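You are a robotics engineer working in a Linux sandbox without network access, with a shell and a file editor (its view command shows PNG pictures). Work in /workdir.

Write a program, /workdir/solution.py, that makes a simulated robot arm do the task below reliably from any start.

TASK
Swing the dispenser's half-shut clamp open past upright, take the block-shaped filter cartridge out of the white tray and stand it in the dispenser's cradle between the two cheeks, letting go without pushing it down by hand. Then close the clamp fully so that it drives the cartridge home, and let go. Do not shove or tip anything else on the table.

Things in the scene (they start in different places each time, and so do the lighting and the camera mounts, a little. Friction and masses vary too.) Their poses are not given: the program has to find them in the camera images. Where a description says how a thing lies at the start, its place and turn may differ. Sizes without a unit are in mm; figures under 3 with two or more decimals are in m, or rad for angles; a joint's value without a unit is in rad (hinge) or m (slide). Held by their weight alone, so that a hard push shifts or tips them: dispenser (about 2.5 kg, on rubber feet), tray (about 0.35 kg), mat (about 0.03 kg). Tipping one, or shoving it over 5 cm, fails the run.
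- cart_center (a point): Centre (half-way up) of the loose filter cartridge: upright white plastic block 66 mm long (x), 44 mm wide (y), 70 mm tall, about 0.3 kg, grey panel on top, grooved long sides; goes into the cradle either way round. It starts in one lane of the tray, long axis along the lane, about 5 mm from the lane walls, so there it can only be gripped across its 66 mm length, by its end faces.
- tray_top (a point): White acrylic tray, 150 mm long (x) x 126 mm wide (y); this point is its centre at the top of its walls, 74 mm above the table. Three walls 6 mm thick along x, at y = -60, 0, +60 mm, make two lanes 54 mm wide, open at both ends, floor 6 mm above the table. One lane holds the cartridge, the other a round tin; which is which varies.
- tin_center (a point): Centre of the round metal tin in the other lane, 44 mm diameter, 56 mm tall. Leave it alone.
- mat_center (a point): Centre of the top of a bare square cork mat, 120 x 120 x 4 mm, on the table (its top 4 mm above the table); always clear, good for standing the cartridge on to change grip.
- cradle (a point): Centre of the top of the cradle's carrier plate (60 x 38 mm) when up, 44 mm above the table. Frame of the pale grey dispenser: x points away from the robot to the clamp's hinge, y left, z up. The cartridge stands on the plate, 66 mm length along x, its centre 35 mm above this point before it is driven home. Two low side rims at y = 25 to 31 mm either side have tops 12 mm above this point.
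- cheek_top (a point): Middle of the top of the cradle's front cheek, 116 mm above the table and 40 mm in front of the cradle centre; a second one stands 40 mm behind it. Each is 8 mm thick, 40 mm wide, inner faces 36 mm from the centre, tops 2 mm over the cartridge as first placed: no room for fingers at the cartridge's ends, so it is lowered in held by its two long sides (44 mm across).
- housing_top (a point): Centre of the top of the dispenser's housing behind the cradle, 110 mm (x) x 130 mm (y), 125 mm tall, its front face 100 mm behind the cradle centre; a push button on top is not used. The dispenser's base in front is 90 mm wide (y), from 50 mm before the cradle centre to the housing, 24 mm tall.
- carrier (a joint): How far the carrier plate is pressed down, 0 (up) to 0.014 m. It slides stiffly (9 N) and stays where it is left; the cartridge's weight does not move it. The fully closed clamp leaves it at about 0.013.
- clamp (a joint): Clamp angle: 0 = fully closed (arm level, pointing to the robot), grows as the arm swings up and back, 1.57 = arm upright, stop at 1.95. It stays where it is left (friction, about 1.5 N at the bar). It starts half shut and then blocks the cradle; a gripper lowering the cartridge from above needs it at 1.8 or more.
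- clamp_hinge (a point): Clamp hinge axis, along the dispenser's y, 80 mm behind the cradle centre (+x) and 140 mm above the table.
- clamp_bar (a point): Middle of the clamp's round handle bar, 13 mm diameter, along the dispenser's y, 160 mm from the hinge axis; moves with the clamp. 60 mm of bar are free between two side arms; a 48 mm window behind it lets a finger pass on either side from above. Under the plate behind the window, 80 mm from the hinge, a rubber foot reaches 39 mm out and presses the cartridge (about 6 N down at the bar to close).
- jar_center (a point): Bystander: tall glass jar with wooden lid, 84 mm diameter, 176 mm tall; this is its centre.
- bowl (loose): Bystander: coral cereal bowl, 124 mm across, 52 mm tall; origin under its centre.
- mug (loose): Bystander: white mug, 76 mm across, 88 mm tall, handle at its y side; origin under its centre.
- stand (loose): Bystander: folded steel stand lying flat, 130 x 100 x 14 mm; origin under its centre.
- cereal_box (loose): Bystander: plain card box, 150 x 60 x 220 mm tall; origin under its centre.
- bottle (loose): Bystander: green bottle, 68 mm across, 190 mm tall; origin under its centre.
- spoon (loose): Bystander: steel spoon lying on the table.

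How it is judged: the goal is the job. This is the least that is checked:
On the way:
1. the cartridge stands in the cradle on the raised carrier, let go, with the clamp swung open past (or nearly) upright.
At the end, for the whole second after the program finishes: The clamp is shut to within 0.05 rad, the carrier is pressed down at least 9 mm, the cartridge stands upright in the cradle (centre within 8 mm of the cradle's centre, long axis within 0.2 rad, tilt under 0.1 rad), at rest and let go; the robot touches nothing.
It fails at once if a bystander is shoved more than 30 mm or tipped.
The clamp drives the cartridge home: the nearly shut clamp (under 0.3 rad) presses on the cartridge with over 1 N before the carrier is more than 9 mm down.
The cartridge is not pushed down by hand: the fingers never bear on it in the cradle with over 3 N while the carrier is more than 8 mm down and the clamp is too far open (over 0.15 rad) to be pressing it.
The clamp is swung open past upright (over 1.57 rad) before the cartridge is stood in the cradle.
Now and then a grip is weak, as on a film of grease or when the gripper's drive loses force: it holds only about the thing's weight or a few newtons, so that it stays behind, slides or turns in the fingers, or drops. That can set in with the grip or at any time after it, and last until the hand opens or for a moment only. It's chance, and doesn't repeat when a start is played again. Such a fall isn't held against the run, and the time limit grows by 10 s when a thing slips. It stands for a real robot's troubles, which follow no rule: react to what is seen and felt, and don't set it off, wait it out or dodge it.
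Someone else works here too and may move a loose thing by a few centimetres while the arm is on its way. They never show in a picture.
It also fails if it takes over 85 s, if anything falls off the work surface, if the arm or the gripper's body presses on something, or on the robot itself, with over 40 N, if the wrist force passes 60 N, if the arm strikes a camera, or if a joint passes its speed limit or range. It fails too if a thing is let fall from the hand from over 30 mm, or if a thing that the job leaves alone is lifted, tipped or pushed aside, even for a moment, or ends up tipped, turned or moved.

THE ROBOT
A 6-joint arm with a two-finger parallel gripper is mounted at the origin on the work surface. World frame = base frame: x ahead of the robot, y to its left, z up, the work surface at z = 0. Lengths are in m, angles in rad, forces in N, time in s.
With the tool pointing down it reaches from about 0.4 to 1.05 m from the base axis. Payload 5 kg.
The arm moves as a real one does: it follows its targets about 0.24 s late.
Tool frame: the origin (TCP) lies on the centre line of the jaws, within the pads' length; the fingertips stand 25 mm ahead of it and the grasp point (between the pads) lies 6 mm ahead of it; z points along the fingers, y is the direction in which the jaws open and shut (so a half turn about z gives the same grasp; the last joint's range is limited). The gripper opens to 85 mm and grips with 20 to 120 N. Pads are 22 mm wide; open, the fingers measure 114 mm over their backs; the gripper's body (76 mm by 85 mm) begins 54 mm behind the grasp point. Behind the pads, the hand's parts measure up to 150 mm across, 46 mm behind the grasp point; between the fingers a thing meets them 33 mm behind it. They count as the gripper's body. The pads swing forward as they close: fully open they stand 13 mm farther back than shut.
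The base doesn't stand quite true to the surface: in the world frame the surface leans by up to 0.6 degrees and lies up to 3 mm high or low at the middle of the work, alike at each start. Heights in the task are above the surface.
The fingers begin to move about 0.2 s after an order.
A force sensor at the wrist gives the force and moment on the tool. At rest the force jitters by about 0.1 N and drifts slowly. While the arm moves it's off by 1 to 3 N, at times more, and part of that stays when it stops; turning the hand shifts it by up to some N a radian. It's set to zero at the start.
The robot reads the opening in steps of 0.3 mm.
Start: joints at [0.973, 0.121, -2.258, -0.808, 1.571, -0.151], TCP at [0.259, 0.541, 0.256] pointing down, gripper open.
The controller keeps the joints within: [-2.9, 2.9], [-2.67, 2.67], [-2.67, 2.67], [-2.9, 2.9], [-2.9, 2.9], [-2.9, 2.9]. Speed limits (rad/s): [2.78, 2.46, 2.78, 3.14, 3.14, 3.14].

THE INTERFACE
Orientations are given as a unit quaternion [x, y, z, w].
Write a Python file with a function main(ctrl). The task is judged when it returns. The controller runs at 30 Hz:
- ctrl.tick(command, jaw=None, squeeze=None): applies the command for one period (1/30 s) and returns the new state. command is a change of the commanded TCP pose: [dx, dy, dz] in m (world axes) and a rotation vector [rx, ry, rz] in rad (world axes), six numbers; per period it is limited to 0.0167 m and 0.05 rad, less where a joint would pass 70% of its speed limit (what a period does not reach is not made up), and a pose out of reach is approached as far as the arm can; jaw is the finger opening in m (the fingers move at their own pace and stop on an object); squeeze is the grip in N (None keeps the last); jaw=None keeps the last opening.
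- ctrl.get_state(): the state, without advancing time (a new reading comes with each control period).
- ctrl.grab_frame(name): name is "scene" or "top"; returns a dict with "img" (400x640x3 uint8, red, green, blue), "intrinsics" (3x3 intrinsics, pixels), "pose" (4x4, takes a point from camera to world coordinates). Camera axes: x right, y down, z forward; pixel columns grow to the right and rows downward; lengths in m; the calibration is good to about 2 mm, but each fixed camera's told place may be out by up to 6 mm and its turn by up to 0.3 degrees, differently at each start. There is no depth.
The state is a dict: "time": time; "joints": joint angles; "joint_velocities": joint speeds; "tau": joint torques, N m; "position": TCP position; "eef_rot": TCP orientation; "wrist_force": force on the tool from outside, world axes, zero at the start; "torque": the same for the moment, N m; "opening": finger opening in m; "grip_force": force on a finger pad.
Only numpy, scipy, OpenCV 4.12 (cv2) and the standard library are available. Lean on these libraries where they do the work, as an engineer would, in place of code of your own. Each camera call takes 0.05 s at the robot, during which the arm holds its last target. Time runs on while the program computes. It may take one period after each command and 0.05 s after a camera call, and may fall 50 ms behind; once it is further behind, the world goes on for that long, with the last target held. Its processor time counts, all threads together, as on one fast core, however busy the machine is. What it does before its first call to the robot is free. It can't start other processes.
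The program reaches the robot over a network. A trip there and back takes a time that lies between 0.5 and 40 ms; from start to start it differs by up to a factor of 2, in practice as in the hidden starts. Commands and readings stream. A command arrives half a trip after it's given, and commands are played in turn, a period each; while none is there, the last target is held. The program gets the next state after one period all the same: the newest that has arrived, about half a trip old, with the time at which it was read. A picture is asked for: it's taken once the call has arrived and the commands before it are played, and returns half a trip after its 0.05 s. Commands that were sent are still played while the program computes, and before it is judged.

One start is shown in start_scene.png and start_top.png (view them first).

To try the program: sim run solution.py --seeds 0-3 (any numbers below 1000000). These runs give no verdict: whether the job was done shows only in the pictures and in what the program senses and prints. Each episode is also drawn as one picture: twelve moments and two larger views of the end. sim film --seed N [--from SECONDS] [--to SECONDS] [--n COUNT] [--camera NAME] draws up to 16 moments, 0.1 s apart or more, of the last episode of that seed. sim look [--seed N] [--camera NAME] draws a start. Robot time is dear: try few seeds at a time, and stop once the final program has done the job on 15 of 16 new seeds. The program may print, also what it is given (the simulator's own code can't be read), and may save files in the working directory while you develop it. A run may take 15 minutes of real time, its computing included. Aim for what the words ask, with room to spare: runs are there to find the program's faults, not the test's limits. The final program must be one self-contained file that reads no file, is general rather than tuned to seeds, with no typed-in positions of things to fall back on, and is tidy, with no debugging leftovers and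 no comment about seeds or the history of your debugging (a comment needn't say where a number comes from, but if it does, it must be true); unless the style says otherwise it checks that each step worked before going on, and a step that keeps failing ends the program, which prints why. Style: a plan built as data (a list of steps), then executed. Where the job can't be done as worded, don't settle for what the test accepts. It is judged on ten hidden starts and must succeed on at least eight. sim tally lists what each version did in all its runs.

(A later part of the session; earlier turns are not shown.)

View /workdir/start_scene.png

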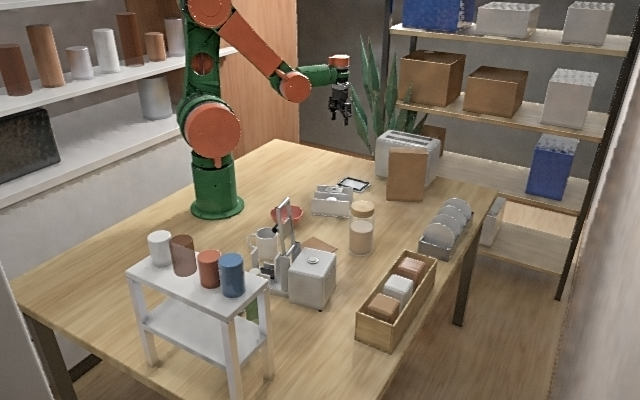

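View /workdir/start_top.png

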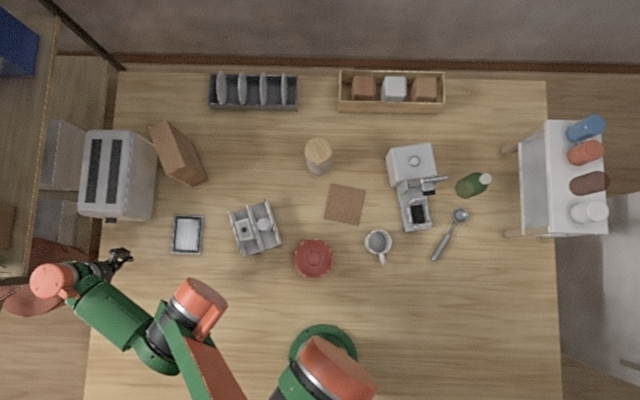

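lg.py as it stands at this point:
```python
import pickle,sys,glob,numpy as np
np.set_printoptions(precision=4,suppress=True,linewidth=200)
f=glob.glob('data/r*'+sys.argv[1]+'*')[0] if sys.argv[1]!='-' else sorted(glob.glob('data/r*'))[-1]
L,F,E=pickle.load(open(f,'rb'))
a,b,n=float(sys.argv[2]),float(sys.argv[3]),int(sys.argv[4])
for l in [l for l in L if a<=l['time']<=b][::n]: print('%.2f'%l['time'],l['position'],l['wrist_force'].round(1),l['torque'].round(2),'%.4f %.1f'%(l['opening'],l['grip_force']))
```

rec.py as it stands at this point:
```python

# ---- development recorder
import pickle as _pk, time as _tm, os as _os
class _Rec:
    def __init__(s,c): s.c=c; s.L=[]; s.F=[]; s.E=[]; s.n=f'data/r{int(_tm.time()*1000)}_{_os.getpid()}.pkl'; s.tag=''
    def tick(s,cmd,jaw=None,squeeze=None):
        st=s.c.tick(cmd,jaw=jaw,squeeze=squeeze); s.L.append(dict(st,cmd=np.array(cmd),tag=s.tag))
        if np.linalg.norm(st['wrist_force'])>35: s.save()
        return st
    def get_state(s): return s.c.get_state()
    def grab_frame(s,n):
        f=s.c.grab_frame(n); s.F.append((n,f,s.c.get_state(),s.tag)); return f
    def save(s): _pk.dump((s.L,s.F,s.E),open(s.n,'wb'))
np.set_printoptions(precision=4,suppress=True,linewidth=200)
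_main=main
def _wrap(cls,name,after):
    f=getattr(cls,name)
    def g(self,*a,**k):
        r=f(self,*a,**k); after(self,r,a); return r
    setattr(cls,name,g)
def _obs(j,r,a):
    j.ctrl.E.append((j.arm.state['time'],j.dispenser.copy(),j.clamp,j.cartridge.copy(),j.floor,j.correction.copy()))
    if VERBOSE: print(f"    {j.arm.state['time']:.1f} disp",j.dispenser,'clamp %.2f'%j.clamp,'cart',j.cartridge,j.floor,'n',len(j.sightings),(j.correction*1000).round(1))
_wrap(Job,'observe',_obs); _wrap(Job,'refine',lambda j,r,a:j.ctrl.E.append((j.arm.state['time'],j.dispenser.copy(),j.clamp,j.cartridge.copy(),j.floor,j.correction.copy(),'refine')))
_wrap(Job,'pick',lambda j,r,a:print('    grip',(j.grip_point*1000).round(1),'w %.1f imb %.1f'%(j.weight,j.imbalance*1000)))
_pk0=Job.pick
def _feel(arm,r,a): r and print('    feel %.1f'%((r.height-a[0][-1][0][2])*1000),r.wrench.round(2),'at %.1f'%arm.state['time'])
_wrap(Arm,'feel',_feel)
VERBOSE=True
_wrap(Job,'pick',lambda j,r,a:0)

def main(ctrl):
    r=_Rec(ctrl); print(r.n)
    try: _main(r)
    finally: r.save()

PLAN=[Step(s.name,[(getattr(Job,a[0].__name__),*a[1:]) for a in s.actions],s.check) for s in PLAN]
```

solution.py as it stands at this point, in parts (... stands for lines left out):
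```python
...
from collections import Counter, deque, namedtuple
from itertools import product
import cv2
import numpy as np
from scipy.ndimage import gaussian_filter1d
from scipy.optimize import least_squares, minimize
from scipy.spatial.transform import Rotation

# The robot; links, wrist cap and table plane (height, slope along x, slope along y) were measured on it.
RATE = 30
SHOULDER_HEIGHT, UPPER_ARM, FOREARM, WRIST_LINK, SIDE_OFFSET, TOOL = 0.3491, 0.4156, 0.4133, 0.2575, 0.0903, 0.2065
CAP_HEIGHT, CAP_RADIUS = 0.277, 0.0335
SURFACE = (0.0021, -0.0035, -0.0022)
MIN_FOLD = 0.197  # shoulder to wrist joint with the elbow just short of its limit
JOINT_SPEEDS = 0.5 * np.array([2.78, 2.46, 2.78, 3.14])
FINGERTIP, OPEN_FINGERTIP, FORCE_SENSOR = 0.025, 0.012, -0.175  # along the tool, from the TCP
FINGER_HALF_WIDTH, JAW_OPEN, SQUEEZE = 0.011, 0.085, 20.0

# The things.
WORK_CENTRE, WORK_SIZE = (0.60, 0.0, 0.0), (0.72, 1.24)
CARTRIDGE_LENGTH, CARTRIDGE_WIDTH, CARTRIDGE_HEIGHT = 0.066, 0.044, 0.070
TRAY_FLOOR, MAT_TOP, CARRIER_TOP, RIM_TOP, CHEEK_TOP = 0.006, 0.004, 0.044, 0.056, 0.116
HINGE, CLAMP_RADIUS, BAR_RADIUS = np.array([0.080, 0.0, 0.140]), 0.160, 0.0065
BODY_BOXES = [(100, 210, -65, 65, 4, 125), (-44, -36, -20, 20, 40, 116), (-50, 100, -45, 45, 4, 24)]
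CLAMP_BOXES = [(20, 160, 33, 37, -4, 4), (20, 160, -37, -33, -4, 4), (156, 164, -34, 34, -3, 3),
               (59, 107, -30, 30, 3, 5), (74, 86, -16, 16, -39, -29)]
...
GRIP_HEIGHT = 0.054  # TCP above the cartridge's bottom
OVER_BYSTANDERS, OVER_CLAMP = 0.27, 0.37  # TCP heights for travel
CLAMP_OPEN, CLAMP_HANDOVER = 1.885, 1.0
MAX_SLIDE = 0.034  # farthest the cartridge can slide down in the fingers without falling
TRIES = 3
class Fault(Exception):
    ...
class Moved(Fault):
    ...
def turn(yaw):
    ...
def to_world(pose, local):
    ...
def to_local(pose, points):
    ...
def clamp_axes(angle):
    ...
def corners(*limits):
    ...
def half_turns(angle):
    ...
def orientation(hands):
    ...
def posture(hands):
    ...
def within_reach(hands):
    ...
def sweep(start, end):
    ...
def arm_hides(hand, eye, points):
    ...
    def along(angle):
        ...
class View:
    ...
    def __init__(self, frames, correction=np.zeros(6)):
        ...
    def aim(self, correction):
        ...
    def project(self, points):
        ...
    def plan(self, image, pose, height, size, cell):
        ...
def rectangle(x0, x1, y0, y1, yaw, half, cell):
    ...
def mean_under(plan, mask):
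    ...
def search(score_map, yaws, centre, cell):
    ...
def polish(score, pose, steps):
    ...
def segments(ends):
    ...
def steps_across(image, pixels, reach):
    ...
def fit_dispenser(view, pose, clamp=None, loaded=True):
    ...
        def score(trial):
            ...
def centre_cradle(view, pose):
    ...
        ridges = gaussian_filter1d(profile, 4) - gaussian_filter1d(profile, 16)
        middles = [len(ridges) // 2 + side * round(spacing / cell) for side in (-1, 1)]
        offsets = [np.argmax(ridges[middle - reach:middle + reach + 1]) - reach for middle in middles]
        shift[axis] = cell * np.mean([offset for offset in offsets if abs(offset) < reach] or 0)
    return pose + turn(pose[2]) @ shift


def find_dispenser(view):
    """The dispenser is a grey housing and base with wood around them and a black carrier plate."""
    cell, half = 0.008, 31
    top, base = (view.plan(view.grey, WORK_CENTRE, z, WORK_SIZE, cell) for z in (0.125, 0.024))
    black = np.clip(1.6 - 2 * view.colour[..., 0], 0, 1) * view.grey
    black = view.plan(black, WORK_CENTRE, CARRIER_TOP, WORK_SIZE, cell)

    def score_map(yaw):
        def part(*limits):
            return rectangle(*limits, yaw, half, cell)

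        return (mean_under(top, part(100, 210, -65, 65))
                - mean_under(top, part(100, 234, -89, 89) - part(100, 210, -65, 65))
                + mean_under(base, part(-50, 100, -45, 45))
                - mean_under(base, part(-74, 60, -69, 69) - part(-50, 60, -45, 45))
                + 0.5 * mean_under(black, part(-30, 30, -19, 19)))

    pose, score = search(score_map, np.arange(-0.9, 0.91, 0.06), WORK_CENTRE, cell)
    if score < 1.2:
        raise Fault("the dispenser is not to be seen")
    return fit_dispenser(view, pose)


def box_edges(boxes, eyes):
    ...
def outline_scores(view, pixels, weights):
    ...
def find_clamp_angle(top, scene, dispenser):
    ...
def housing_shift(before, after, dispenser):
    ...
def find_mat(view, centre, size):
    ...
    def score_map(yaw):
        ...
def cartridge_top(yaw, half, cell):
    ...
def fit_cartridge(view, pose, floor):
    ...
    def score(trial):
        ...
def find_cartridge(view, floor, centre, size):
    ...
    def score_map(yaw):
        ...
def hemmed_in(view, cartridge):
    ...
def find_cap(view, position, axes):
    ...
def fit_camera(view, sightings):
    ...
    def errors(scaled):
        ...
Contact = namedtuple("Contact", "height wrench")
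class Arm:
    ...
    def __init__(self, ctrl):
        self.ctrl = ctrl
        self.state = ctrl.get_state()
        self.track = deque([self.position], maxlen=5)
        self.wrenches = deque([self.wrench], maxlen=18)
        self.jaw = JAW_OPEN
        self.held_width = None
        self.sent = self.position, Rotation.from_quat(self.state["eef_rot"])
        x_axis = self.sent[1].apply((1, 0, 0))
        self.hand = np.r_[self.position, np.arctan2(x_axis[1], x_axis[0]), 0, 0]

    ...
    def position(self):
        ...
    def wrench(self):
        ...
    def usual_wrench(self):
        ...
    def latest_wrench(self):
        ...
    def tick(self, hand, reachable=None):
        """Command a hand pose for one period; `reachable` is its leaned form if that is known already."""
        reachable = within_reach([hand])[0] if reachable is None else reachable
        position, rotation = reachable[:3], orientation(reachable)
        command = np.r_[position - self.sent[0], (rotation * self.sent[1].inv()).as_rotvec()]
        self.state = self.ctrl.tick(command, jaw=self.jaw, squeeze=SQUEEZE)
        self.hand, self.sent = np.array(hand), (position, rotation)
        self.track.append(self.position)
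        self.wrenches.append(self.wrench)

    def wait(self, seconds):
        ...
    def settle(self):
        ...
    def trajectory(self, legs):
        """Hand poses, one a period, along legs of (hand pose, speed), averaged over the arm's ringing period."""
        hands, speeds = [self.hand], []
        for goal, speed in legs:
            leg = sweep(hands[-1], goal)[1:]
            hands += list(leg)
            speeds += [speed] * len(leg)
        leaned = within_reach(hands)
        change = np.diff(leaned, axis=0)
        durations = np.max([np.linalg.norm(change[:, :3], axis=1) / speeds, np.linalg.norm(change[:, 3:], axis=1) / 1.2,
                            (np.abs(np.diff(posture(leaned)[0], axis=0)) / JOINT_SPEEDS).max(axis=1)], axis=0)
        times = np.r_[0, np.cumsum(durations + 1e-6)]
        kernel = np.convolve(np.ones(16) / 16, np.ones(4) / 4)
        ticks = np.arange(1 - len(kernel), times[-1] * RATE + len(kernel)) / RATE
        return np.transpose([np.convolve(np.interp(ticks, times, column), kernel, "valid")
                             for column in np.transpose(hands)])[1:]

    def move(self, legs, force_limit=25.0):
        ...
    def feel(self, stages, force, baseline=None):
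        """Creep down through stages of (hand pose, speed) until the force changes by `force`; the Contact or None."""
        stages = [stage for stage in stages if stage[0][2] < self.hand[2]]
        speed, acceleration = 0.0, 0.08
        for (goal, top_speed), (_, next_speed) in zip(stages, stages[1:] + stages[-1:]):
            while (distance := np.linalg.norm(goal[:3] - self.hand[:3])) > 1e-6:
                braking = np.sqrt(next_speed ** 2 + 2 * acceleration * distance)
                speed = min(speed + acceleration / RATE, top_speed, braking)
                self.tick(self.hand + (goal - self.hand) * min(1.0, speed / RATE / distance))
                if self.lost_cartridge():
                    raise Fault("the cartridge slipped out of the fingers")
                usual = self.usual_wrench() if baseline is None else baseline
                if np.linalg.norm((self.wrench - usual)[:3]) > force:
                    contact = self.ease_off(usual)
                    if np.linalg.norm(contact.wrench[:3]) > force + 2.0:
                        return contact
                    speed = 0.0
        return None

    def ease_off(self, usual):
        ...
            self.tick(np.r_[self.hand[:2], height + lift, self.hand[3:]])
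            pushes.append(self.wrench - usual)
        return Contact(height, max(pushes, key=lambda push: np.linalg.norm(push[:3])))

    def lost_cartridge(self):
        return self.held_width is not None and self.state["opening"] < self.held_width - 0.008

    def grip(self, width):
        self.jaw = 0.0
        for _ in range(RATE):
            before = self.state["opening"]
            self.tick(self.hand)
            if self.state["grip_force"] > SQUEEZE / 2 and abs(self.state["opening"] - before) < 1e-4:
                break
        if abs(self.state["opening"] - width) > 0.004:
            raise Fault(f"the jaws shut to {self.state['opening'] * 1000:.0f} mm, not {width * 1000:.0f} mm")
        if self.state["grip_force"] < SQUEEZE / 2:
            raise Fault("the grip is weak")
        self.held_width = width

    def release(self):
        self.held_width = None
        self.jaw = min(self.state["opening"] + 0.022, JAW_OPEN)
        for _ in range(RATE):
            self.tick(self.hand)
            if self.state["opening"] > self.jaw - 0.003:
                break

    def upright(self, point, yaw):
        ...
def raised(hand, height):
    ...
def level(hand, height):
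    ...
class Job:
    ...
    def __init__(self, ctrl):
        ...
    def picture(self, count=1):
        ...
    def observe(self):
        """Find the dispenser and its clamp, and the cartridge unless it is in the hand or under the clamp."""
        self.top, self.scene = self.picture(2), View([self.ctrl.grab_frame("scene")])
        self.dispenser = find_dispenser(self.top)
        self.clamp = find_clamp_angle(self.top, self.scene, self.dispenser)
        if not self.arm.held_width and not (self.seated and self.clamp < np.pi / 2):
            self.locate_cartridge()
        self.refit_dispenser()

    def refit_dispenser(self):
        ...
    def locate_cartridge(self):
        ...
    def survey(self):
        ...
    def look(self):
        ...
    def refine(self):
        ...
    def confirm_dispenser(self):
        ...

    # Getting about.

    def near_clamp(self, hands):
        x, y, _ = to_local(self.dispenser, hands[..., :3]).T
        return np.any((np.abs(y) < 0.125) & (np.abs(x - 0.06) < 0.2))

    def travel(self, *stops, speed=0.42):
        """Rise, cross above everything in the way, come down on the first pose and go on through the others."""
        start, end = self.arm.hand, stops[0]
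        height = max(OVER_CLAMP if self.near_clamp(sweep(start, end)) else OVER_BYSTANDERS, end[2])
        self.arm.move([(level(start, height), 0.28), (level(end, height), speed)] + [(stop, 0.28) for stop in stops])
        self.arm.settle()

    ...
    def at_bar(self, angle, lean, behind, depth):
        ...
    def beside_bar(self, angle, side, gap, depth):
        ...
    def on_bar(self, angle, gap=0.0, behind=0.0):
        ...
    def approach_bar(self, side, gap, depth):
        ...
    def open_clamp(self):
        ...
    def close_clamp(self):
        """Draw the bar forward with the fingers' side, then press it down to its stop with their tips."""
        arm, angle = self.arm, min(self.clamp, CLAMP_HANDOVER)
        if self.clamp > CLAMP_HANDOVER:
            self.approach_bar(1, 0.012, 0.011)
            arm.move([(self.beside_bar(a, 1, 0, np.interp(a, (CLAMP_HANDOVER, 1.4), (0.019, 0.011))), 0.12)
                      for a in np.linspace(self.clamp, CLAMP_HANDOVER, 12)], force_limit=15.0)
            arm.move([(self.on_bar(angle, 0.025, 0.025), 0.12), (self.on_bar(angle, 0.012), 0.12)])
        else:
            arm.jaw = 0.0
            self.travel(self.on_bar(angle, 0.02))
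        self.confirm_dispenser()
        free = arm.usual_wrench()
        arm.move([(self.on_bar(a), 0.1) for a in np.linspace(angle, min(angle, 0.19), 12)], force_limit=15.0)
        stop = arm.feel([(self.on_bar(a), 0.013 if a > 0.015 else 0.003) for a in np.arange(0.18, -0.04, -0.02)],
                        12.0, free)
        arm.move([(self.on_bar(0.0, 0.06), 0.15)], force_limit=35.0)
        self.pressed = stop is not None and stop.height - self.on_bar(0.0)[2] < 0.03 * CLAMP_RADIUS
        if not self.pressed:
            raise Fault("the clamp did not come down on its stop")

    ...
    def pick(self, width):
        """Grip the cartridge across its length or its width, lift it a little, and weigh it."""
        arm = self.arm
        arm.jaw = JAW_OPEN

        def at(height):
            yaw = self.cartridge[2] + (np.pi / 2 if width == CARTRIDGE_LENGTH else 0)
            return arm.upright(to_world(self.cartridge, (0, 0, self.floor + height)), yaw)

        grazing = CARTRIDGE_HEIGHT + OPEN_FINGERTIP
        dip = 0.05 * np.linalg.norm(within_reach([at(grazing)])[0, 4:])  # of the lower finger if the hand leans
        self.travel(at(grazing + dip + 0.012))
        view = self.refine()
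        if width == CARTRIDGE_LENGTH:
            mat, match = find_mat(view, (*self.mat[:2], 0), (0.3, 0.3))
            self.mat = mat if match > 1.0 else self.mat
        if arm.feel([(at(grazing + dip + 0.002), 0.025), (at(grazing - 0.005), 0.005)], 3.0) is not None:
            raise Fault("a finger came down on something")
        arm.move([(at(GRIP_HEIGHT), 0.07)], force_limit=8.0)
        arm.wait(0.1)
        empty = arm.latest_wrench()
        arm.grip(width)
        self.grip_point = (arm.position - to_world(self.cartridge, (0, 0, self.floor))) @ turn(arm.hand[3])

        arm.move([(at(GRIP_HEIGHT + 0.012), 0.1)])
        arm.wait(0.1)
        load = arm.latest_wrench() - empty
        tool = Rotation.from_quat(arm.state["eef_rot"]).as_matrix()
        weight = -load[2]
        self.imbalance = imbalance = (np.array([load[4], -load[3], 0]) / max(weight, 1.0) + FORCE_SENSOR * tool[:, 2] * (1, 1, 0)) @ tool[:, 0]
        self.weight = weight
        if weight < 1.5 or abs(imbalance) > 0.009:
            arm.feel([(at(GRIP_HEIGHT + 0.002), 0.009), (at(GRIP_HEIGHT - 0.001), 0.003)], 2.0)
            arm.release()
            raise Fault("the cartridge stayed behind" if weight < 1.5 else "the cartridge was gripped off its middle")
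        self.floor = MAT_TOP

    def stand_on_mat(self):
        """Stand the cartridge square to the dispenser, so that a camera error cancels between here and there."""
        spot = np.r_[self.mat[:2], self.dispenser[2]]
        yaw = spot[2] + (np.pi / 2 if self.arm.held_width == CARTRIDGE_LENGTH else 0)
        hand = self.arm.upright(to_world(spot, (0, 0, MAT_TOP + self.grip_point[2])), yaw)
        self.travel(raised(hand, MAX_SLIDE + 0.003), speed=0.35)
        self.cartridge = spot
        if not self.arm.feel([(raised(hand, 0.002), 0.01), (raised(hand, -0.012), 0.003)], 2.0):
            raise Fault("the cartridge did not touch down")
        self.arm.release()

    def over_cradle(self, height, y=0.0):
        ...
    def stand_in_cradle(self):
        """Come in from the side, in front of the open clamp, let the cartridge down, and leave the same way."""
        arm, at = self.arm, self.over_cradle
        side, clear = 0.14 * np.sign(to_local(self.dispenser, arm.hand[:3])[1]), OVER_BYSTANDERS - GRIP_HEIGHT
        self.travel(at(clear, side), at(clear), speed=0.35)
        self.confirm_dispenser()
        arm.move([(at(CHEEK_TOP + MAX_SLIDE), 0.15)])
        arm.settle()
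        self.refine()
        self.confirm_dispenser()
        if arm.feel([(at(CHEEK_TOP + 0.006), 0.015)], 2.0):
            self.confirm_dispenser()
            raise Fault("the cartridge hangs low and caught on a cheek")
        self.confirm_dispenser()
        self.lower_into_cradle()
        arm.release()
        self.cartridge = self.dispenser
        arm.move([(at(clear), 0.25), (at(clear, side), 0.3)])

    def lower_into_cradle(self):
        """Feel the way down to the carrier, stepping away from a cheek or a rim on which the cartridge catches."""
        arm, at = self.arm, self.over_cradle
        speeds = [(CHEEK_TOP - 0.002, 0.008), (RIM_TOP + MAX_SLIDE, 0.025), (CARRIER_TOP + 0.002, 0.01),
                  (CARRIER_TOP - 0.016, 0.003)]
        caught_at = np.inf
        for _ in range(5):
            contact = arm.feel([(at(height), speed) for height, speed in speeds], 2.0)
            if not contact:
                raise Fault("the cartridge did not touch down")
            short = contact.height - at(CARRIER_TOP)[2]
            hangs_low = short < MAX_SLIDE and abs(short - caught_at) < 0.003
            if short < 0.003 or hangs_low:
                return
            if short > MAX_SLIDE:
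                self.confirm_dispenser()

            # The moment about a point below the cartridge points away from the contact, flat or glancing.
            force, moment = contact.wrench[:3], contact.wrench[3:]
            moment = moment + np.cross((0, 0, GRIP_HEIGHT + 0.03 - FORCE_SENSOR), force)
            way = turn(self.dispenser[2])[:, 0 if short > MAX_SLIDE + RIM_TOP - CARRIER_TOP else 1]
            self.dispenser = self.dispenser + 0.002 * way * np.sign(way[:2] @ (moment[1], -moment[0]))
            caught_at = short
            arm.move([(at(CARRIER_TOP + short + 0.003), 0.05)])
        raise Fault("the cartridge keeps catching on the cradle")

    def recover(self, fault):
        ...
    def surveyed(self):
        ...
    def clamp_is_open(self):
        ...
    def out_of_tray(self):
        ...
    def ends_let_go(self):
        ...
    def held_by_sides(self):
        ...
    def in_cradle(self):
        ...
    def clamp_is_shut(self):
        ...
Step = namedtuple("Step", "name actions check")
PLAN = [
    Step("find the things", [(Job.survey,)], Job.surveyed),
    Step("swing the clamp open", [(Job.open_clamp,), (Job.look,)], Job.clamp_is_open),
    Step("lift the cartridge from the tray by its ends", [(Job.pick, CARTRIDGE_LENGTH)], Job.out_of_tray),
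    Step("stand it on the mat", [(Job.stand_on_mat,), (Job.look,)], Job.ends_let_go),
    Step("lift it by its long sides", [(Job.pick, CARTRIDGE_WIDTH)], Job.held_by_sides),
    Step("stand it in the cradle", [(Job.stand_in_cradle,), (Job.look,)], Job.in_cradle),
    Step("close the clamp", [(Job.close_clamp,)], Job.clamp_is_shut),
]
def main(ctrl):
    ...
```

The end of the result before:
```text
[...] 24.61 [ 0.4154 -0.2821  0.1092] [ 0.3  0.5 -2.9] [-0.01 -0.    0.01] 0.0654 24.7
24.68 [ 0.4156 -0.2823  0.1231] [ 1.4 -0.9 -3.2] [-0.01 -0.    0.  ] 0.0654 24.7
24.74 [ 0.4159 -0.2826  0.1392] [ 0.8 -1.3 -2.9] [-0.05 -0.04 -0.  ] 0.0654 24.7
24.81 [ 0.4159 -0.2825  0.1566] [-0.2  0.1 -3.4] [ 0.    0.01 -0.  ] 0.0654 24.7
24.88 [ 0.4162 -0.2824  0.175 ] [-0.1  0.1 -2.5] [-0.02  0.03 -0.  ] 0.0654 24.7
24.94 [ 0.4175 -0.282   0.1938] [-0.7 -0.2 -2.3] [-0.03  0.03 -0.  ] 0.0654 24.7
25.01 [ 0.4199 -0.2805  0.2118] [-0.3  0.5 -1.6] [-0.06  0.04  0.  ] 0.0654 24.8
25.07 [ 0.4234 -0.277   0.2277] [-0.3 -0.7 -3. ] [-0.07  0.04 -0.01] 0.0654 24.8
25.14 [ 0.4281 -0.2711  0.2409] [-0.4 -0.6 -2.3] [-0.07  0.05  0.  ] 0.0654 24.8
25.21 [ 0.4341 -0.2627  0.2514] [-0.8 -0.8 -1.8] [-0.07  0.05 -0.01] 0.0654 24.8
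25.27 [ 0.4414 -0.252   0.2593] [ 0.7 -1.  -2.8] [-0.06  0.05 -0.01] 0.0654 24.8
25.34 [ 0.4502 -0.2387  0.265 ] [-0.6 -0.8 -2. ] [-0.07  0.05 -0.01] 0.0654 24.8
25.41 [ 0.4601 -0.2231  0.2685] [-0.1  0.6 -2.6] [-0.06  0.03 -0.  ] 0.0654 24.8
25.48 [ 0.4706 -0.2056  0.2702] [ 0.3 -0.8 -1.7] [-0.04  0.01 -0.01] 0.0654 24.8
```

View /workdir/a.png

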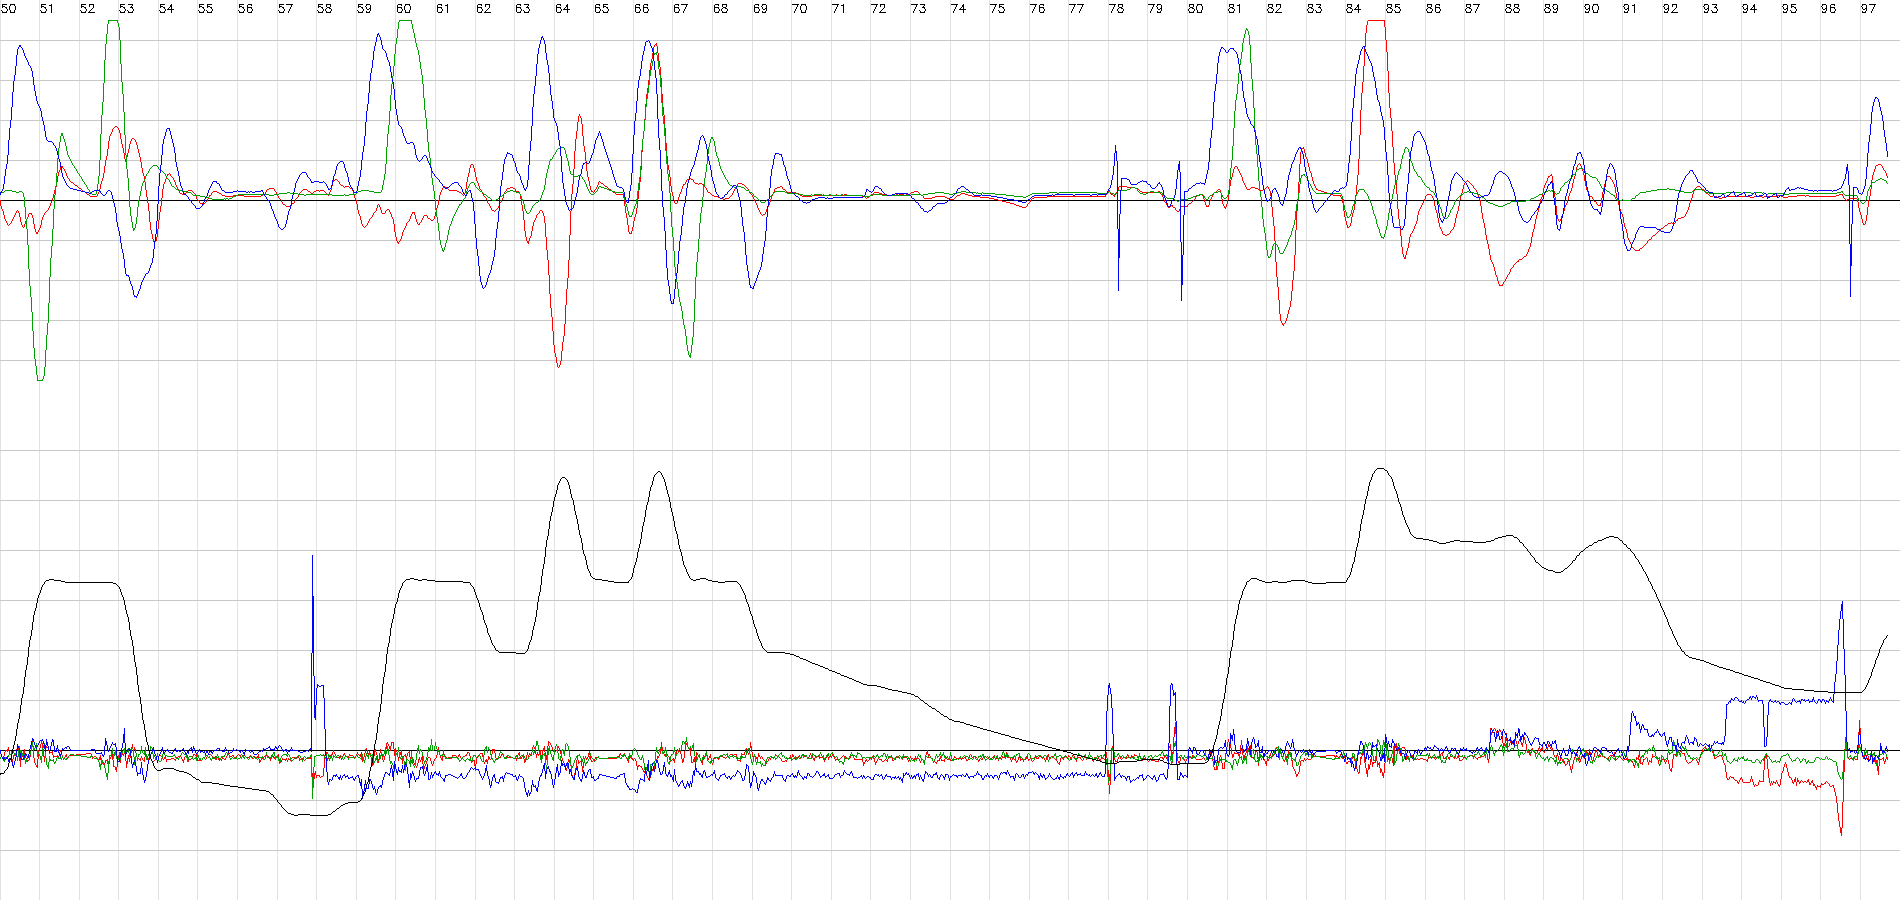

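```bash
cd /workdir; cat > gf.py <<'E'
import pickle,glob,sys,numpy as np
for fn in sorted(glob.glob('data/r*'))[int(sys.argv[1]):]:
    L,F,E=pickle.load(open(fn,'rb'));g=np.array([l['grip_force'] for l in L]);o=np.array([l['opening'] for l in L]);z=np.array([l['position'][2] for l in L]);t=np.array([l['time'] for l in L]);fz=np.array([l['wrist_force'][2] for l in L])
    h=(g>5)&(o>.03);st=np.flatnonzero(h[1:]&~h[:-1])+1;en=np.flatnonzero(~h[1:]&h[:-1])
    for a,b in zip(st,en):
        if b-a<60: continue
        i=a+np.argmax(z[a:b]>z[a]+.004);j=a+np.flatnonzero(z[a:b]>z[b]+.004)[-1] if (z[a:b]>z[b]+.004).any() else i+1
        j=max(j,i+1);floor=.0984 if z[b]>.096 else .0585
        print(fn[-9:-4],'%.1f w%.0f g0 %.1f  min %+.2f max %+.2f  open %.1f  maxstep %.2f slide %.1f'%(t[a],o[i]*1000,g[i],g[i:j].min()-g[i],g[i:j].max()-g[i],np.ptp(o[i:j])*1000,np.abs(np.diff(g[i:j+1])).max(),(z[b]-floor)*1000))
E
python3 gf.py 2; python3 lg.py 27757 58 60.2 2
```

```text
10175 25.0 w66 g0 23.2  min -0.06 max +0.01  open 0.0  maxstep 0.01 slide 2.6
10172 16.1 w66 g0 23.2  min -0.06 max +0.01  open 0.0  maxstep 0.01 slide 3.0
10172 32.1 w44 g0 22.1  min -0.02 max +0.00  open 0.0  maxstep 0.01 slide 3.8
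10177 14.7 w66 g0 23.2  min -0.08 max +0.00  open 0.0  maxstep 0.02 slide 2.6
10177 30.7 w44 g0 21.2  min -0.02 max +0.00  open 0.0  maxstep 0.01 slide 2.7
10176 15.6 w66 g0 23.1  min -0.09 max +0.00  open 0.0  maxstep 0.02 slide 2.6
10176 31.6 w44 g0 23.6  min -0.01 max +0.02  open 0.0  maxstep 0.01 slide 5.5
16877 23.1 w66 g0 23.1  min -0.05 max +0.03  open 0.0  maxstep 0.02 slide 2.1
16877 40.5 w44 g0 22.3  min -0.11 max +0.02  open 0.0  maxstep 0.09 slide 7.1
16880 18.7 w66 g0 23.1  min -0.01 max +0.06  open 0.0  maxstep 0.01 slide 2.3
16880 35.9 w44 g0 22.8  min -0.45 max +0.58  open 0.0  maxstep 0.51 slide 2.9
16882 15.3 w66 g0 22.9  min -0.03 max +0.01  open 0.0  maxstep 0.01 slide 2.3
16882 32.2 w44 g0 22.1  min -0.57 max +0.03  open 0.0  maxstep 0.41 slide 2.0
16879 17.4 w66 g0 22.9  min -0.03 max +1.73  open 0.3  maxstep 1.66 slide 13.7
16879 33.0 w44 g0 22.4  min -0.33 max +0.42  open 0.0  maxstep 0.50 slide 2.6
21312 17.6 w66 g0 22.8  min -0.05 max +0.03  open 0.0  maxstep 0.01 slide 1.8
21312 42.1 w44 g0 22.6  min -0.16 max +1.13  open 0.0  maxstep 0.49 slide 1.3
21312 66.2 w44 g0 22.7  min -0.05 max +1.68  open 0.0  maxstep 0.61 slide 1.2
21648 15.8 w66 g0 23.0  min -0.05 max +0.05  open 0.0  maxstep 0.02 slide 2.2
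21648 32.8 w44 g0 22.8  min -0.53 max +0.42  open 0.0  maxstep 0.32 slide 1.7
27757 16.0 w66 g0 22.9  min -0.07 max +0.03  open 0.0  maxstep 0.02 slide 2.5
27757 34.3 w44 g0 12.3  min +0.00 max +0.00  open 0.0  maxstep 0.42 slide -0.6
27757 57.9 w44 g0 22.4  min -1.76 max +9.10  open 0.3  maxstep 9.77 slide 7.4
27750 17.5 w66 g0 22.8  min -0.05 max +0.03  open 0.0  maxstep 0.01 slide 2.3
27750 35.4 w44 g0 21.5  min -0.03 max +0.00  open 0.0  maxstep 0.00 slide 3.2
27748 23.1 w66 g0 22.9  min -0.03 max +1.96  open 0.3  maxstep 1.87 slide 14.9
27748 39.8 w44 g0 22.2  min -0.24 max +0.16  open 0.0  maxstep 0.25 slide 2.1
27752 17.8 w66 g0 23.0  min -0.04 max +0.05  open 0.0  maxstep 0.02 slide 2.9
27752 36.1 w44 g0 22.5  min -0.05 max +0.00  open 0.0  maxstep 0.01 slide 3.0
58.00 [0.5808 0.0209 0.0589] [-2.8 -0.6  5.8] [0.1  0.36 0.02] 0.0438 23.1
58.07 [0.5808 0.0209 0.0589] [-2.6 -0.6  6.4] [0.09 0.38 0.03] 0.0438 23.1
58.13 [0.5808 0.0209 0.0589] [-2.6 -0.5  6.5] [0.1  0.37 0.02] 0.0438 23.1
58.20 [0.5808 0.0209 0.0589] [-1.2 -0.7  3.9] [0.07 0.1  0.03] 0.0438 23.1
58.27 [0.5806 0.0209 0.059 ] [-1.  -0.2 -2.9] [0.01 0.01 0.02] 0.0438 22.4
58.33 [0.5807 0.0209 0.0597] [-0.6 -1.  -3. ] [ 0.01 -0.    0.02] 0.0438 22.4
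58.40 [0.5812 0.0208 0.0614] [-0.5 -1.1 -3. ] [ 0.   -0.02  0.02] 0.0438 22.4
58.47 [0.5814 0.0208 0.0634] [-0.4 -0.8 -2.7] [ 0.   -0.02  0.02] 0.0438 22.4
58.53 [0.5814 0.0208 0.0653] [-0.8 -0.6 -2.6] [ 0.   -0.01  0.02] 0.0438 22.4
58.60 [0.5812 0.0208 0.067 ] [-0.5 -0.7 -2.6] [ 0.01 -0.01  0.02] 0.0438 22.4
58.67 [0.5811 0.0208 0.0684] [-0.4 -1.  -2.6] [ 0.01 -0.    0.03] 0.0438 22.4
58.73 [0.581  0.0209 0.0695] [-0.6 -0.6 -2.8] [ 0.   -0.01  0.02] 0.0438 22.4
58.80 [0.5811 0.0208 0.0703] [-0.8 -0.9 -2.8] [ 0.01 -0.02  0.02] 0.0438 22.4
58.87 [0.581  0.0209 0.0706] [-0.6 -0.7 -2.7] [ 0.01 -0.01  0.02] 0.0438 22.4
58.93 [0.5808 0.0209 0.0705] [-0.7 -0.8 -2.9] [ 0.   -0.01  0.02] 0.0438 22.4
59.00 [0.5803 0.0209 0.0704] [-0.5 -0.5 -2.6] [-0.   -0.01  0.02] 0.0438 22.4
59.07 [0.5798 0.021  0.0711] [-0.4 -0.7 -2.6] [ 0.01 -0.02  0.01] 0.0438 22.4
59.13 [0.5793 0.0211 0.0735] [-0.3 -1.  -3. ] [ 0.   -0.01  0.02] 0.0438 20.6
59.20 [0.579  0.0211 0.0783] [-0.6 -1.2 -3.8] [-0.01 -0.01  0.02] 0.0435 30.3
59.27 [0.5791 0.0211 0.0858] [ 0.2 -0.4 -3.8] [ 0.01 -0.02  0.02] 0.0435 30.3
59.33 [0.5794 0.0211 0.0956] [-0.2 -0.3 -2.9] [ 0.   -0.02  0.02] 0.0435 30.3
59.40 [0.5796 0.021  0.1074] [-1.6 -0.4 -3.5] [ 0.   -0.01  0.02] 0.0435 30.3
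59.47 [0.5798 0.021  0.1214] [ 0.2 -1.2 -3.7] [-0.   -0.01  0.02] 0.0435 30.3
59.53 [0.5801 0.021  0.1374] [-0.7 -1.2 -4.2] [ 0.   -0.01  0.02] 0.0435 30.3
59.60 [0.58   0.021  0.1548] [ 0.1 -0.9 -3.5] [-0.   -0.02  0.03] 0.0435 30.3
59.67 [0.5797 0.0212 0.1728] [-0.8 -0.5 -3.3] [-0.01 -0.    0.02] 0.0435 30.3
59.73 [0.5798 0.0221 0.1913] [-0.5  0.3 -2.2] [-0.03 -0.03  0.02] 0.0435 30.3
59.80 [0.5797 0.0243 0.2092] [ 0.7  0.4 -2.3] [-0.05 -0.03  0.02] 0.0435 30.3
59.87 [0.5789 0.0285 0.2253] [-0.  -1.3 -2.2] [-0.06 -0.04  0.03] 0.0435 30.3
59.93 [0.577  0.0351 0.2389] [ 0.7 -1.7 -3. ] [-0.07 -0.03  0.03] 0.0435 30.3
60.00 [0.5738 0.0443 0.2498] [ 0.1 -0.1 -1.7] [-0.07 -0.03  0.02] 0.0435 30.3
60.07 [0.5697 0.0561 0.2586] [-1.1  0.3 -1.7] [-0.06 -0.02  0.03] 0.0435 30.3
60.13 [0.5652 0.0704 0.2658] [-0.1 -0.9 -2.3] [-0.06 -0.03  0.02] 0.0435 30.3
60.20 [0.5595 0.087  0.2705] [-0.6 -0.8 -2.2] [-0.04 -0.03  0.02] 0.0435 30.3
```

```bash
cd /workdir; python3 - <<'E'
s=open('solution.py').read()
def rep(a,b):
    global s
    assert s.count(a)==1,(a,s.count(a)); s=s.replace(a,b)
def between(a,b,new):
    global s
    i=s.index(a);j=s.index(b,i);s=s[:i]+new+s[j:]
rep('''        self.held_width = None
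        self.sent''','''        self.held_width = None
        self.pad_forces = []  # since the cartridge was lifted
        self.sent''')
rep('''        self.wrenches.append(self.wrench)
''','''        self.wrenches.append(self.wrench)
        self.pad_forces.append(self.state["grip_force"])
''')
rep('''    def grip(self''','''    def slipped(self):
        """Whether the grip has been weak or has slid: in a sound one the pad force stays as it is."""
        return np.ptp(self.pad_forces) > 0.3 or min(self.pad_forces) < 0.85 * SQUEEZE

    def grip(self''')
rep('''        if self.state["grip_force"] < SQUEEZE / 2:
            raise Fault("the grip is weak")
''','')
rep('''self.state["grip_force"] > SQUEEZE / 2 and''','''self.state["grip_force"] > 0.5 and''')
rep("kernel = np.convolve(np.ones(16) / 16, np.ones(4) / 4)","span = 16 if max(speeds) > 0.16 else 10\n        kernel = np.convolve(np.ones(span) / span, np.ones(3) / 3)")
rep('''along legs of (hand pose, speed), averaged over the arm's ringing period."""''','''along legs of (hand pose, speed), smoothed so that the arm hardly rings."""''')
rep("speed, acceleration = 0.0, 0.08\n","speed, acceleration, doubtful = 0.0, 0.08, np.inf\n")
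rep('''> force + 2.0:
                        return contact
                    speed = 0.0''','''> force + 2.0 or abs(contact.height - doubtful) < 0.003:
                        return contact
                    speed, doubtful = 0.0, contact.height''')
rep("np.linalg.norm(change[:, 3:], axis=1) / 1.2","np.linalg.norm(change[:, 3:], axis=1) / 1.35")
rep("0.5 * np.array([2.78","0.55 * np.array([2.78")
rep("speed=0.42","speed=0.47")
rep("(level(start, height), 0.28)","(level(start, height), 0.33)");rep("(stop, 0.28)","(stop, 0.33)")
s=s.replace("speed=0.35","speed=0.38")
rep("def find_dispenser(view):","def find_dispenser(view, centre, size):")
rep("(view.plan(view.grey, WORK_CENTRE, z, WORK_SIZE, cell)","(view.plan(view.grey, centre, z, size, cell)")
rep("view.plan(black, WORK_CENTRE, CARRIER_TOP, WORK_SIZE, cell)","view.plan(black, centre, CARRIER_TOP, size, cell)")
rep("np.arange(-0.9, 0.91, 0.06), WORK_CENTRE, cell)","np.arange(-0.9, 0.91, 0.06), centre, cell)")
rep("        self.dispenser = find_dispenser(self.top)\n","""        area = (WORK_CENTRE, WORK_SIZE) if self.dispenser is None else ((*self.dispenser[:2], 0), (0.6, 0.46))
        self.dispenser = find_dispenser(self.top, *area)
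""")
between("        self.travel(at(grazing + dip","    def stand_on_mat",'''        self.travel(at(grazing + dip + 0.009))
        view = self.refine()
        if width == CARTRIDGE_LENGTH:
            mat, match = find_mat(view, (*self.mat[:2], 0), (0.3, 0.3))
            self.mat = mat if match > 1.0 else self.mat
        if arm.feel([(at(grazing + dip + 0.002), 0.025), (at(grazing - 0.004), 0.005)], 3.0):
            raise Fault("a finger came down on something")
        for _ in range(TRIES):
            arm.move([(at(GRIP_HEIGHT), 0.07)], force_limit=8.0)
            arm.wait(0.2)
            empty = arm.latest_wrench()
            arm.grip(width)
            self.grip_point = (arm.position - to_world(self.cartridge, (0, 0, self.floor))) @ turn(arm.hand[3])
            weight, imbalance = self.weigh(at(GRIP_HEIGHT + 0.012), empty)
            sound = weight > 1.2 and not arm.slipped()
            if sound and abs(imbalance) < 0.010:
                self.floor = MAT_TOP
                return
            arm.feel([(at(GRIP_HEIGHT + 0.002), 0.009), (at(GRIP_HEIGHT - 0.001), 0.003)], 2.0)
            arm.release()
            if sound:
                raise Fault("the cartridge was gripped off its middle")
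            print("         the grip is weak, gripping anew")
        raise Fault("the grip stays weak")

    def weigh(self, hand, empty):
        """Lift to `hand`; the weight gained since the wrench `empty`, and its offset along the pads."""
        arm = self.arm
        arm.move([(hand, 0.1)])
        arm.pad_forces = []
        arm.wait(0.25)
        _, _, lift, moment_x, moment_y, _ = arm.latest_wrench() - empty
        tool = Rotation.from_quat(arm.state["eef_rot"]).as_matrix()[:2]
        offset = np.array([moment_y, -moment_x]) / max(-lift, 1.0) + FORCE_SENSOR * tool[:, 2]
        return -lift, offset @ tool[:, 0]

    def slack(self):
        """How much lower than gripped the cartridge may hang."""
        return MAX_SLIDE if self.arm.slipped() else 0.004

''')
rep('''        self.travel(raised(hand, MAX_SLIDE + 0.003), speed=0.38)
        self.cartridge = spot
        if not self.arm.feel([(raised(hand, 0.002), 0.01), (raised(hand, -0.012), 0.003)], 2.0):''','''        self.travel(raised(hand, MAX_SLIDE + 0.004), speed=0.38)
        self.cartridge = spot
        stages = [(self.slack() + 0.003, 0.045), (0.0015, 0.009), (-0.012, 0.003)]
        if not self.arm.feel([(raised(hand, height), speed) for height, speed in stages], 2.0):''')
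rep('''        arm.move([(at(CHEEK_TOP + MAX_SLIDE), 0.15)])''','''        arm.move([(at(CHEEK_TOP + self.slack() + 0.004), 0.15)])''')
between("        if arm.feel([(at(CHEEK_TOP + 0.006)","        self.lower_into_cradle()",'')
rep('''        speeds = [(CHEEK_TOP - 0.002, 0.008), (RIM_TOP + MAX_SLIDE, 0.025), (CARRIER_TOP + 0.002, 0.01),
                  (CARRIER_TOP - 0.016, 0.003)]''','''        speeds = [(CHEEK_TOP + 0.002, 0.012), (CHEEK_TOP - 0.003, 0.008), (RIM_TOP + self.slack(), 0.035),
                  (CARRIER_TOP + 0.002, 0.01), (CARRIER_TOP - 0.016, 0.003)]''')
rep("(self.on_bar(a), 0.013 if","(self.on_bar(a), 0.015 if")
open('solution.py','w').write(s)
r=open('rec.py').read()
r=r.replace("_wrap(Job,'pick',lambda j,r,a:print('    grip',(j.grip_point*1000).round(1),'w %.1f imb %.1f'%(j.weight,j.imbalance*1000)))","_wrap(Job,'weigh',lambda j,r,a:print('    grip',(j.grip_point*1000).round(1),'w %.1f imb %.1f'%(r[0],r[1]*1000),j.arm.slipped()))\n_wrap(Job,'slack',lambda j,r,a:r>.01 and print('    SLIPPED'))")
r=r.replace("'n',len(j.sightings),(j.correction*1000).round(1))","'n',len(j.sightings))")
open('rec.py','w').write(r)
E
cat solution.py rec.py > dev.py; sim run dev.py --seeds 10-13
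```

```text
seed 10: ran (60.65 s, 1.19 s of it while the program computed)
  peaks (forces smoothed over 0.04 s; joint_speed as a share of its limit): {'wrist_N': 14.91, 'joint_speed': 0.53}
  printed:
    data/r1799224211676_2521.pkl
      0.0 s: find the things
        0.0 disp [ 0.4504 -0.2776 -0.1836] clamp 0.73 cart [0.5485 0.165  0.0389] 0.006 n 1
      0.0 s: swing the clamp open
        10.4 disp [ 0.4545 -0.2779 -0.1825] clamp 1.88 cart [0.5504 0.1657 0.0371] 0.006 n 3
     10.4 s: lift the cartridge from the tray by its ends
        grip [-0.3  0.9 55.7] w 2.2 imb -3.5 False
     17.3 s: stand it on the mat
        feel 12.0 [-2.39  0.76  6.33  0.11  0.35  0.  ] at 23.1
        25.4 disp [ 0.4557 -0.2782 -0.1832] clamp 1.88 cart [ 0.5682 -0.1121  2.9525] 0.004 n 5
     25.4 s: lift it by its long sides
        grip [ 0.5  0.3 55.1] w 2.1 imb -1.7 False
     32.5 s: stand it in the cradle
        SLIPPED
        feel 18.6 [-4.04  5.39  8.79  1.17  0.92 -0.01] at 43.4
        46.6 disp [ 0.4536 -0.2797 -0.1717] clamp 1.89 cart [ 0.4562 -0.2785  2.9481] 0.044 n 8
     46.6 s: close the clamp
        feel 3.1 [-7.23  2.48 14.27  0.71  2.11 -0.11] at 58.6
     59.4 s: done
seed 11: ran (17.37 s, 0.86 s of it while the program computed)
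  peaks (forces smoothed over 0.04 s; joint_speed as a share of its limit): {'wrist_N': 61.34, 'joint_speed': 0.54}
  printed:
    data/r1799224211598_2522.pkl
      0.0 s: find the things
        0.0 disp [ 0.4224 -0.3298 -0.2366] clamp 1.51 cart [ 0.4267  0.1023 -0.141 ] 0.006 n 1
      0.0 s: swing the clamp open
        8.9 disp [ 0.4214 -0.3302 -0.2409] clamp 1.88 cart [ 0.4257  0.1027 -0.1403] 0.006 n 3
      8.9 s: lift the cartridge from the tray by its ends
             the hand met an obstacle
    Stopped: could not lift the cartridge from the tray by its ends: the hand met an obstacle, and then the hand met an obstacle.
seed 12: ran (57.75 s, 1.26 s of it while the program computed)
  peaks (forces smoothed over 0.04 s; joint_speed as a share of its limit): {'wrist_N': 15.21, 'joint_speed': 0.54}
  printed:
    data/r1799224211665_2525.pkl
      0.0 s: find the things
        0.0 disp [ 0.47    0.3119 -0.1446] clamp 1.11 cart [ 0.6124 -0.1749  2.8502] 0.006 n 1
      0.0 s: swing the clamp open
        8.4 disp [ 0.473   0.3129 -0.1388] clamp 1.88 cart [ 0.6161 -0.175   2.8434] 0.006 n 3
      8.4 s: lift the cartridge from the tray by its ends
        grip [ 0.2 -0.7 55.6] w 3.8 imb 0.7 False
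     15.4 s: stand it on the mat
        feel 12.0 [-2.47 -0.11  8.17  0.06  0.69  0.  ] at 21.0
        23.4 disp [ 0.4726  0.3124 -0.1416] clamp 1.88 cart [0.5393 0.0245 2.9862] 0.004 n 5
     23.4 s: lift it by its long sides
        grip [ 0.6  0.3 55.2] w 3.4 imb 0.2 False
     30.6 s: stand it in the cradle
        feel 16.3 [-4.5  -1.98  8.74 -0.51  0.95  0.  ] at 40.3
        43.5 disp [ 0.4712  0.3134 -0.1524] clamp 1.89 cart [ 0.4731  0.3131 -0.1281] 0.044 n 8
     43.5 s: close the clamp
        feel 2.7 [-7.64 -1.49 14.36 -0.2   2.22  0.16] at 55.6
     56.5 s: done
seed 13: ran (62.88 s, 1.32 s of it while the program computed)
  peaks (forces smoothed over 0.04 s; joint_speed as a share of its limit): {'wrist_N': 15.98, 'joint_speed': 0.6}; upsets: ['dispenser was moved 32 mm at 17.6 s']
  printed:
    data/r1799224211449_2530.pkl
      0.0 s: find the things
        0.0 disp [ 0.4861  0.3563 -0.1019] clamp 1.45 cart [ 0.5413 -0.3122  2.4983] 0.006 n 1
      0.0 s: swing the clamp open
        8.1 disp [ 0.483   0.3583 -0.1004] clamp 1.92 cart [ 0.541  -0.3116  2.4996] 0.006 n 3
      8.1 s: lift the cartridge from the tray by its ends
        grip [ 0.4 -0.6 55.6] w 3.7 imb -4.0 False
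     14.7 s: stand it on the mat
        feel 12.0 [-3.52  0.06  9.55  0.07  1.01  0.02] at 20.9
        23.3 disp [ 0.4653  0.3319 -0.0975] clamp 1.92 cart [ 0.5682  0.1055 -0.1031] 0.004 n 5
     23.3 s: lift it by its long sides
        grip [ 0.6  0.3 55.2] w 3.5 imb -4.2 False
     30.4 s: stand it in the cradle
        SLIPPED
        SLIPPED
        feel 21.9 [-2.57 -3.47  9.2  -0.86  0.92  0.08] at 43.2
        feel 21.1 [ 3.53  1.73  8.64  0.47 -0.59 -0.04] at 44.6
        48.6 disp [ 0.4634  0.3328 -0.1107] clamp 1.90 cart [ 0.4648  0.3286 -0.0981] 0.044 n 8
     48.6 s: close the clamp
        feel 2.9 [-7.   -3.61 14.21 -0.5   2.08  0.22] at 60.8
     61.6 s: done
seed 10 drawn, picture: /workdir/pics/film_38_10.png
seed 11 drawn, picture: /workdir/pics/film_38_11.png
seed 12 drawn, picture: /workdir/pics/film_38_12.png
seed 13 drawn, picture: /workdir/pics/film_38_13.png
4 run
```

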